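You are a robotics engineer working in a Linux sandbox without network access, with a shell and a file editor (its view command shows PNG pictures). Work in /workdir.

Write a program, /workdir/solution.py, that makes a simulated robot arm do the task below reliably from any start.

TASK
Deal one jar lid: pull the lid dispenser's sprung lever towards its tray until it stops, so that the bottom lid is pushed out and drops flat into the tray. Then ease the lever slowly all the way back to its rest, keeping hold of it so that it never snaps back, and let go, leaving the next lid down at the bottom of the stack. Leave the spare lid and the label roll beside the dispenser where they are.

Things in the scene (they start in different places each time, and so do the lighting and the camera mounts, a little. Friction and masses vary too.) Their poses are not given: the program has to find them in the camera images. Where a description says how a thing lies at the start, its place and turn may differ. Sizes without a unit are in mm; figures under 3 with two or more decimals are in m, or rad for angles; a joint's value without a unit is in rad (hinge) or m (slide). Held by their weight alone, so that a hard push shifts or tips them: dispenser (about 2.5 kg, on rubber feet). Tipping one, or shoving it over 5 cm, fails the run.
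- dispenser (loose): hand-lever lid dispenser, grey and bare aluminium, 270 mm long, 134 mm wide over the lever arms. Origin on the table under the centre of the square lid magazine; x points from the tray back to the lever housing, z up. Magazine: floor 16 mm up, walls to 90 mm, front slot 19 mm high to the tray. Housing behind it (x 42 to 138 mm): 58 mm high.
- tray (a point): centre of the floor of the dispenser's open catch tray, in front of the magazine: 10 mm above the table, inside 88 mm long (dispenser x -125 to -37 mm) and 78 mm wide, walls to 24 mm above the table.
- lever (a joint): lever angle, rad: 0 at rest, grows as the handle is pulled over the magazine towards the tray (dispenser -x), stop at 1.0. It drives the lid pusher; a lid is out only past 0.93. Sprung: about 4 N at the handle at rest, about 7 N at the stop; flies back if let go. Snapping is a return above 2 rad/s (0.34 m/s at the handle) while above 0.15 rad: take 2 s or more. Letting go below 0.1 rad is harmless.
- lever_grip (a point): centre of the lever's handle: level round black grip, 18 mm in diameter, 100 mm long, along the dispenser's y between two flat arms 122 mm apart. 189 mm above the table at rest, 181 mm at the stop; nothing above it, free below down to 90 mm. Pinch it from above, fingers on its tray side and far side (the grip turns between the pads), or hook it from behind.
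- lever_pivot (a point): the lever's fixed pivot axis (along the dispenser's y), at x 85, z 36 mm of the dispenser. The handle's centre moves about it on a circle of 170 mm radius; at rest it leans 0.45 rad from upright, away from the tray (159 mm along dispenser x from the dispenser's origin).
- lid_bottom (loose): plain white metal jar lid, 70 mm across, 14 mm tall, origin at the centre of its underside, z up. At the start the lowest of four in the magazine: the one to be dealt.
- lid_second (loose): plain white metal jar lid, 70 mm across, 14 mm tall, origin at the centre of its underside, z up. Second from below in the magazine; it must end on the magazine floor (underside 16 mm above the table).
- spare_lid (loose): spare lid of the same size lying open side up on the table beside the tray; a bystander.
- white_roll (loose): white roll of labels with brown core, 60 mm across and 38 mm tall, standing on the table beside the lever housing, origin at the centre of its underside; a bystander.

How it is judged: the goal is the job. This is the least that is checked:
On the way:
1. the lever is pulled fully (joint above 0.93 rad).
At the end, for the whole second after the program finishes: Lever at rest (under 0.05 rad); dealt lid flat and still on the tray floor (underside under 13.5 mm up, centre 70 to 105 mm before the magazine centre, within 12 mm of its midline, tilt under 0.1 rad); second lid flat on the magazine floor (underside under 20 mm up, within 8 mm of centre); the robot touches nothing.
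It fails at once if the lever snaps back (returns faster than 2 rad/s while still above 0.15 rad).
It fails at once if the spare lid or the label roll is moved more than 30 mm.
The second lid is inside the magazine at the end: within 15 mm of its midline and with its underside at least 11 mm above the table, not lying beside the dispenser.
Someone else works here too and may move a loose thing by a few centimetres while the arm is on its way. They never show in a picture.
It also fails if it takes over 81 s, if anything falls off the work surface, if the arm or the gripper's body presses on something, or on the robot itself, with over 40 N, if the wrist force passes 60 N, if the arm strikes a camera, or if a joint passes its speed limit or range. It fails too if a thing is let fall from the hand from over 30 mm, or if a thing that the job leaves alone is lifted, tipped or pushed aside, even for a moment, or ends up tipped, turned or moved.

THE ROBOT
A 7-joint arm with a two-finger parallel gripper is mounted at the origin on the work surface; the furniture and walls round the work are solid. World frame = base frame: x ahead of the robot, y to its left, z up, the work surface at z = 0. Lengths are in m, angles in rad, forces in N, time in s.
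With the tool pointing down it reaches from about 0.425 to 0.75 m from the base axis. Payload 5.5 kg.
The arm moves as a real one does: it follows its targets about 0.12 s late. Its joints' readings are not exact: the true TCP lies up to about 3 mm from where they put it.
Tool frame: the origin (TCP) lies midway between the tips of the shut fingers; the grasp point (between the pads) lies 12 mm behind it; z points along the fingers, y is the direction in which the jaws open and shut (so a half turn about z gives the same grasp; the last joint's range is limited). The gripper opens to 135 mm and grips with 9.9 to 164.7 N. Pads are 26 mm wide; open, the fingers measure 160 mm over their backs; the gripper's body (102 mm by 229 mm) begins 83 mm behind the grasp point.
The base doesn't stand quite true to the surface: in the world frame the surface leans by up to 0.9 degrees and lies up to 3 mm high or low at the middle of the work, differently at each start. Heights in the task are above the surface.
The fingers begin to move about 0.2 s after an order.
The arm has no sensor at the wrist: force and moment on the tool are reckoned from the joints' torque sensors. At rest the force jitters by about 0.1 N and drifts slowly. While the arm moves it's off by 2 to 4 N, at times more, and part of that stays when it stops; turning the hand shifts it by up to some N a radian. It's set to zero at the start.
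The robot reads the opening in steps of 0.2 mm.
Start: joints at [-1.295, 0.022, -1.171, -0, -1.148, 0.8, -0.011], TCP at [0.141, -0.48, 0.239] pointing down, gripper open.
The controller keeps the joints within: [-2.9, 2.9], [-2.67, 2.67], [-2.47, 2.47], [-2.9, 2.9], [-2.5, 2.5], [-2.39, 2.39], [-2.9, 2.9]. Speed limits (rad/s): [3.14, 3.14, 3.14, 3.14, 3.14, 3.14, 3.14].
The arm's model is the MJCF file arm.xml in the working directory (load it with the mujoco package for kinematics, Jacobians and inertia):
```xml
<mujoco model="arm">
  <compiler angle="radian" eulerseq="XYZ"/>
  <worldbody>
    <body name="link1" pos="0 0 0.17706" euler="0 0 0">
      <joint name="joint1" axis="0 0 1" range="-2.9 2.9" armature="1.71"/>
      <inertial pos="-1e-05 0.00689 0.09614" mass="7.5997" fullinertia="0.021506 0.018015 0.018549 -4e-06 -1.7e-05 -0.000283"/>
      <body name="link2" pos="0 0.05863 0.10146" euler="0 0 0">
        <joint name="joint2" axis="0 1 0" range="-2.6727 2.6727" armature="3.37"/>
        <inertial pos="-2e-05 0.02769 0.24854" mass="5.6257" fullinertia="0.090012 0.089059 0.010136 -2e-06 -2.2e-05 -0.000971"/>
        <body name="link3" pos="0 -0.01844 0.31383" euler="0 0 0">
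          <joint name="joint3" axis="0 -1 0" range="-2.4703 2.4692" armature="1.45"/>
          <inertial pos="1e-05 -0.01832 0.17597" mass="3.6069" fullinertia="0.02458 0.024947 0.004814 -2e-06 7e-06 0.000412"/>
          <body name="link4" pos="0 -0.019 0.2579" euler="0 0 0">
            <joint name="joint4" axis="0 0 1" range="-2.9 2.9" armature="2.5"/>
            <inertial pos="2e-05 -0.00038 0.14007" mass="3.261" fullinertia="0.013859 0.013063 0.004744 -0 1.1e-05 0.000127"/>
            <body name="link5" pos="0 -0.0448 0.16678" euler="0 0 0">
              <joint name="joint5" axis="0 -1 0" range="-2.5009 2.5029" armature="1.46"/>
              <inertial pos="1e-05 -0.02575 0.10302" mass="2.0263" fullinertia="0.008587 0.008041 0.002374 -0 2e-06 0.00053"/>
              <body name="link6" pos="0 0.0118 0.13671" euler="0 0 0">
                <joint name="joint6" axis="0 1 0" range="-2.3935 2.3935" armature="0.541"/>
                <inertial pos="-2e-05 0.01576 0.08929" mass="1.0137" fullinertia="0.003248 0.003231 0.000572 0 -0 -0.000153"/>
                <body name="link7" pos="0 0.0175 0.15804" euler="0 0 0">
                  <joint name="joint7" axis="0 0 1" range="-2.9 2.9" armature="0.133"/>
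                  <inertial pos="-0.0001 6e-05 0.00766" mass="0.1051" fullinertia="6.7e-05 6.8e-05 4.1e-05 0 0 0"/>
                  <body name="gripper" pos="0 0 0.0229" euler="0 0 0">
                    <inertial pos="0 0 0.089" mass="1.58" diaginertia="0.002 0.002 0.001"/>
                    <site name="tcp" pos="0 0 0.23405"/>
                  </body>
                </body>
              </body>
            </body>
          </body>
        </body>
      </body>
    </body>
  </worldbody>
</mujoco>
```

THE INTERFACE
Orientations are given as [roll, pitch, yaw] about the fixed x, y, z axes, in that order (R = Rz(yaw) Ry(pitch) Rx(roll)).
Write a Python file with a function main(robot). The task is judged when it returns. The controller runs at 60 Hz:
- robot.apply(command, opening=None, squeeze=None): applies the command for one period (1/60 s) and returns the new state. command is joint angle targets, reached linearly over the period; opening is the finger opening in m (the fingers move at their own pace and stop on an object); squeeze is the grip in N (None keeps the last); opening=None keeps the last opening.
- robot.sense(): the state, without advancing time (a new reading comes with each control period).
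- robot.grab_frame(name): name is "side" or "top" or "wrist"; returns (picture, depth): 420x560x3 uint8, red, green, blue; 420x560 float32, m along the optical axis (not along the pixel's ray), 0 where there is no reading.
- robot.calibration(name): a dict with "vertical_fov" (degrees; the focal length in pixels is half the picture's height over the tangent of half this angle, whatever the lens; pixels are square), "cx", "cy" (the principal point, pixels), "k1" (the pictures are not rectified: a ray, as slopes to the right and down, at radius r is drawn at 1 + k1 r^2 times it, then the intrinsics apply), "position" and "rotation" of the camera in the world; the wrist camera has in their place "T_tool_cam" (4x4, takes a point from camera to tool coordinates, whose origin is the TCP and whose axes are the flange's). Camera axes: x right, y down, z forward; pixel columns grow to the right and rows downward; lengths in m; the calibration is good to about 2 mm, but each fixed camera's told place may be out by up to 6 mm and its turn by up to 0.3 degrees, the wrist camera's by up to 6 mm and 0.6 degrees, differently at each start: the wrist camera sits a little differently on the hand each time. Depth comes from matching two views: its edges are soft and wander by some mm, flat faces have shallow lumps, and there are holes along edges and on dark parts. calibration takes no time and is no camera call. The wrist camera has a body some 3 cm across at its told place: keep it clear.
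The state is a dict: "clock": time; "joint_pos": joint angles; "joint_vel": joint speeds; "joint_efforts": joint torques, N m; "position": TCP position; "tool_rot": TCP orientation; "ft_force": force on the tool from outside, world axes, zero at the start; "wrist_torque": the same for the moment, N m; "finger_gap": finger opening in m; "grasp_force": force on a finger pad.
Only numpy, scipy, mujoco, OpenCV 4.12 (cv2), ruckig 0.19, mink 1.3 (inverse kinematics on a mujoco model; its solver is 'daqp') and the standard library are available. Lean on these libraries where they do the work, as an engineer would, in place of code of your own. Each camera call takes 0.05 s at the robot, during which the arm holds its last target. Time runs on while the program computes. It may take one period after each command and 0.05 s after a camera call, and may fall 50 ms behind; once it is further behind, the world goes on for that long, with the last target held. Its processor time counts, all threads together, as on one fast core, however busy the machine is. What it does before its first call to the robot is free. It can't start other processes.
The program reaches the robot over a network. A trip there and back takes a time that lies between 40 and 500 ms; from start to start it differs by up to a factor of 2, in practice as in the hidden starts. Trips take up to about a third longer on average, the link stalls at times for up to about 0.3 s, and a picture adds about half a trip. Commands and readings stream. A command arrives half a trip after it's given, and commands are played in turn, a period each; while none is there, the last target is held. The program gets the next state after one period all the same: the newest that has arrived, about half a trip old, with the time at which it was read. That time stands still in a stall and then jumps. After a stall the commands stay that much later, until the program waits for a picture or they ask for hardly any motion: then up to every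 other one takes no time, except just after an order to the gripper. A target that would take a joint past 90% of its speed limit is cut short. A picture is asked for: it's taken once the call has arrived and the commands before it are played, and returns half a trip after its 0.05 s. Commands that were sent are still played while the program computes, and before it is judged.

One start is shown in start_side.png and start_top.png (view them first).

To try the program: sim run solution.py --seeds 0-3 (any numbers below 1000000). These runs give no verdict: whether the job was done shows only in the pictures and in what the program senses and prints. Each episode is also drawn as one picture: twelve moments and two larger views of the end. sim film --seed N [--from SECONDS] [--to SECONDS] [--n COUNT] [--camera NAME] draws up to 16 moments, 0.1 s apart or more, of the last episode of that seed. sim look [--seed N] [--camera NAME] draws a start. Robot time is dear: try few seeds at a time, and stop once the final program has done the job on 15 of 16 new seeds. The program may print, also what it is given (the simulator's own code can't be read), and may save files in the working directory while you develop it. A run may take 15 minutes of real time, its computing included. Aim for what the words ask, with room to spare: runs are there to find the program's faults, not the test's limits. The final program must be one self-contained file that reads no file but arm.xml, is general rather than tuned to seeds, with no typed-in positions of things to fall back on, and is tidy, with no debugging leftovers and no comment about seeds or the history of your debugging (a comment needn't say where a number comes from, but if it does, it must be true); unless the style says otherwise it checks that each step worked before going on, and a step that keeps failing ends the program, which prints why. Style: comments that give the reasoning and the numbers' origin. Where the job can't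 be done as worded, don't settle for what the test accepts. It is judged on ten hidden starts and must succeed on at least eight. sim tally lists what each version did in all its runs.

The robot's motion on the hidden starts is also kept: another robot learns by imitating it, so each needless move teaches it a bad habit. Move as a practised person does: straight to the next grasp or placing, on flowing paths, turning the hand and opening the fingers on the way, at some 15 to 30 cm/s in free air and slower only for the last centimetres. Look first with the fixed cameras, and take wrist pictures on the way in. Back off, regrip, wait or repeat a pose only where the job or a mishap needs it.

View /workdir/start_side.png

View /workdir/start_top.png

```bash
cd /workdir; ls -la; cat arm.xml | head -5; sim --help; sim run --help; nproc; python -V
```

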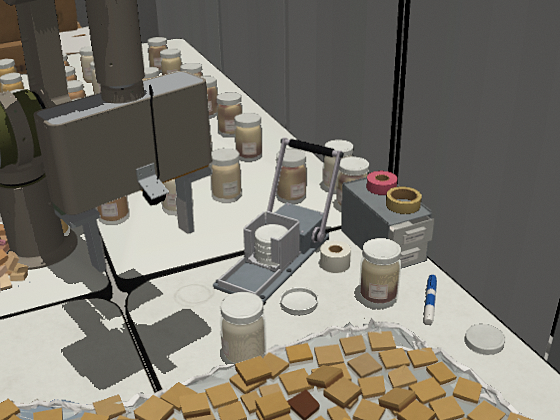

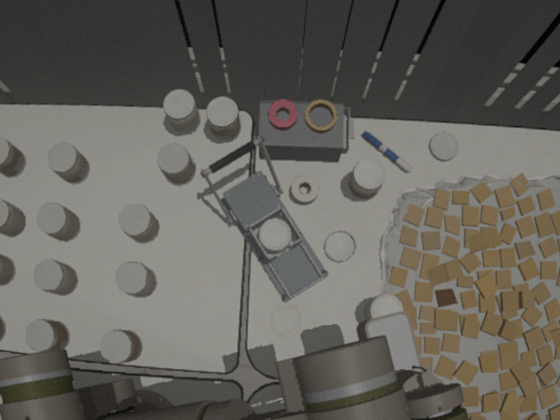

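```text
total 724
drwxr-xr-x  3 agent agent   4096 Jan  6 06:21 .
drwxr-xr-x 23 root  root    4096 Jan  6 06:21 ..
-rw-r--r--  1 agent agent   2418 Jan  1  1970 arm.xml
drwxr-xr-x  2 agent agent   4096 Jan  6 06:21 pics
-rw-r--r--  1 agent agent 362385 Jan  1  1970 start_side.png
-rw-r--r--  1 agent agent 359087 Jan  1  1970 start_top.png
<mujoco model="arm">
  <compiler angle="radian" eulerseq="XYZ"/>
  <worldbody>
    <body name="link1" pos="0 0 0.17706" euler="0 0 0">
      <joint name="joint1" axis="0 0 1" range="-2.9 2.9" armature="1.71"/>
usage: sim [-h] {run,look,film,tally} ...

positional arguments:
  {run,look,film,tally}

options:
  -h, --help            show this help message and exit
usage: sim run [-h] [--seeds SEEDS] [--film] program

positional arguments:
  program

options:
  -h, --help     show this help message and exit
  --seeds SEEDS
  --film
4
Python 3.13.15
```

```bash
cd /workdir; sim look --help; sim film --help; for s in 1 2 3; do sim look --seed $s; done; ls pics
```

```text
usage: sim look [-h] [--seed SEED] [--camera CAMERA]

options:
  -h, --help       show this help message and exit
  --seed SEED
  --camera CAMERA
usage: sim film [-h] [--seed SEED] [--from START] [--to STOP] [--n N]
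                [--camera CAMERA]

options:
  -h, --help       show this help message and exit
  --seed SEED
  --from START
  --to STOP
  --n N
  --camera CAMERA
picture: /workdir/pics/look_1.png
picture: /workdir/pics/look_2.png
picture: /workdir/pics/look_3.png
look_1.png
look_2.png
look_3.png
```

View /workdir/pics/look_1.png

View /workdir/pics/look_2.png

View /workdir/pics/look_3.png

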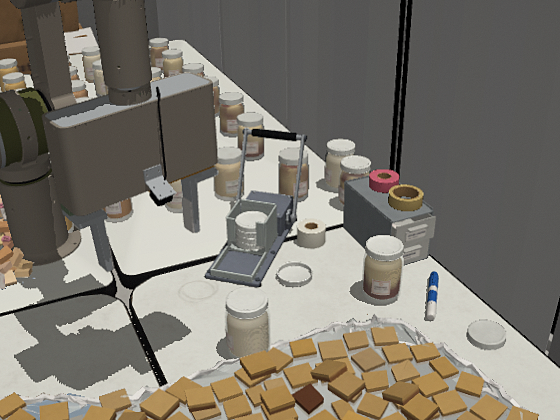

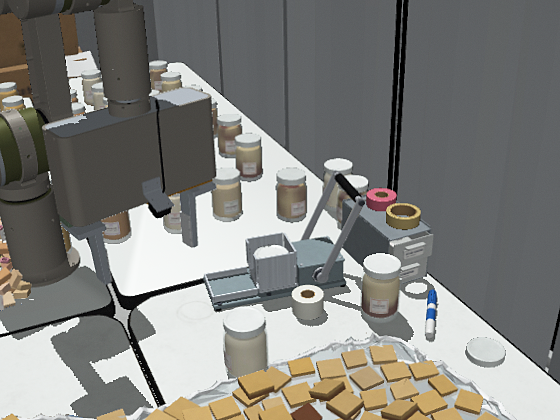

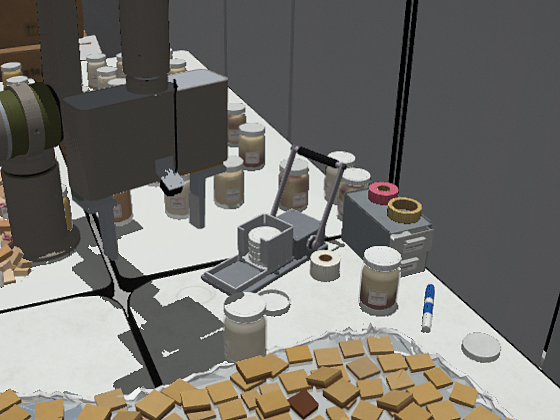

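```bash
cd /workdir; mkdir -p data; cat > probe.py <<'E'
import pickle, time, os, numpy as np
def main(robot):
    d={'s':robot.sense()}
    for c in ('top','side','wrist'):
        t=robot.sense()['clock']
        d[c]=robot.grab_frame(c); d['cal_'+c]=robot.calibration(c)
        print(c, t, robot.sense()['clock'])
    n=len(os.listdir('data'))
    pickle.dump(d,open(f'data/p{n}.pkl','wb'))
    if n==0:
        print(d['s']); 
        for c in ('top','side','wrist'): print(d['cal_'+c])
E
sim run probe.py --seeds 0-5; ls data
```

```text
seed 0: ran (3.03 s)
  peaks (forces smoothed over 0.04 s; joint_speed as a share of its limit): {'wrist_N': 0.03, 'joint_speed': 0.0}
  printed:
    top 0.0 0.3833
    side 0.3833 0.9917
    wrist 0.9917 1.5333
seed 1: ran (3.38 s)
  peaks (forces smoothed over 0.04 s; joint_speed as a share of its limit): {'wrist_N': 0.04, 'joint_speed': 0.0}
  printed:
    top 0.0 0.4583
    side 0.4583 1.2333
    wrist 1.2333 1.8917
seed 2: ran (2.83 s)
  peaks (forces smoothed over 0.04 s; joint_speed as a share of its limit): {'wrist_N': 0.04, 'joint_speed': 0.0}
  printed:
    top 0.0 0.3583
    side 0.3583 0.8667
    wrist 0.8667 1.375
    {'clock': 0.0, 'joint_pos': array([-1.29538484e+00,  2.29805783e-02, -1.17156632e+00,  7.88560903e-05,
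           -1.14816152e+00,  8.00214916e-01, -1.13981681e-02]), 'joint_vel': array([ 0.00057205,  0.00031637,  0.0008475 , -0.00061996,  0.00044215,
            0.00029135,  0.00030365]), 'joint_efforts': array([-2.74705520e-01, -4.00017859e+01,  3.95727511e+01, -1.78158003e+00,
            4.18006555e+00, -7.37137951e-02, -1.19322602e-03]), 'position': array([ 0.14137599, -0.47920993,  0.23796246]), 'tool_rot': array([ 3.14150415e+00, -1.32975574e-03,  1.85763507e+00]), 'ft_force': array([0., 0., 0.]), 'wrist_torque': array([ 0.0009491 ,  0.0049515 , -0.00269677]), 'grasp_force': 0.0, 'finger_gap': 0.13518000000000002}
    {'vertical_fov': 35.51209203809113, 'cx': 274.17169529152017, 'cy': 208.0018511333821, 'k1': -0.3127417401346923, 'position': array([ 0.20485032, -0.29164132,  1.44693786]), 'rotation': array([-2.9598511 ,  0.01847912, -1.59978623])}
    {'vertical_fov': 34.23686022266336, 'cx': 284.85326922601917, 'cy': 211.8897721989947, 'k1': -0.156655833984195, 'position': array([-0.02895305, -1.33503322,  0.7627594 ]), 'rotation': array([-2.05176063,  0.0185912 , -0.43991284])}
    {'vertical_fov': 68.35425504076605, 'cx': 280.6711330978992, 'cy': 215.97880394250674, 'k1': -0.022032250118935073, 'T_tool_cam': array([[-3.50188607e-04, -9.57206282e-01, -2.89406307e-01,
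             9.06573050e-02],
           [ 9.99999701e-01, -1.35641335e-04, -7.61392408e-04,
             1.14642848e-02],
           [ 6.89554138e-04, -2.89406487e-01,  9.57206044e-01,
            -1.94533648e-01],
           [ 0.00000000e+00,  0.00000000e+00,  0.00000000e+00,
             1.00000000e+00]])}
seed 3: ran (3.67 s)
  peaks (forces smoothed over 0.04 s; joint_speed as a share of its limit): {'wrist_N': 0.06, 'joint_speed': 0.0}
  printed:
    top 0.0 0.525
    side 0.525 1.2917
    wrist 1.2917 2.1417
seed 4: ran (2.98 s)
  peaks (forces smoothed over 0.04 s; joint_speed as a share of its limit): {'wrist_N': 0.04, 'joint_speed': 0.0}
  printed:
    top 0.0 0.425
    side 0.425 0.925
    wrist 0.925 1.5083
seed 5: ran (3.85 s)
  peaks (forces smoothed over 0.04 s; joint_speed as a share of its limit): {'wrist_N': 0.04, 'joint_speed': 0.0}
  printed:
    top 0.0 0.5833
    side 0.5833 1.4417
    wrist 1.4417 2.2917
6 run
p0.pkl
p1.pkl
p2.pkl
p3.pkl
p4.pkl
p5.pkl
```

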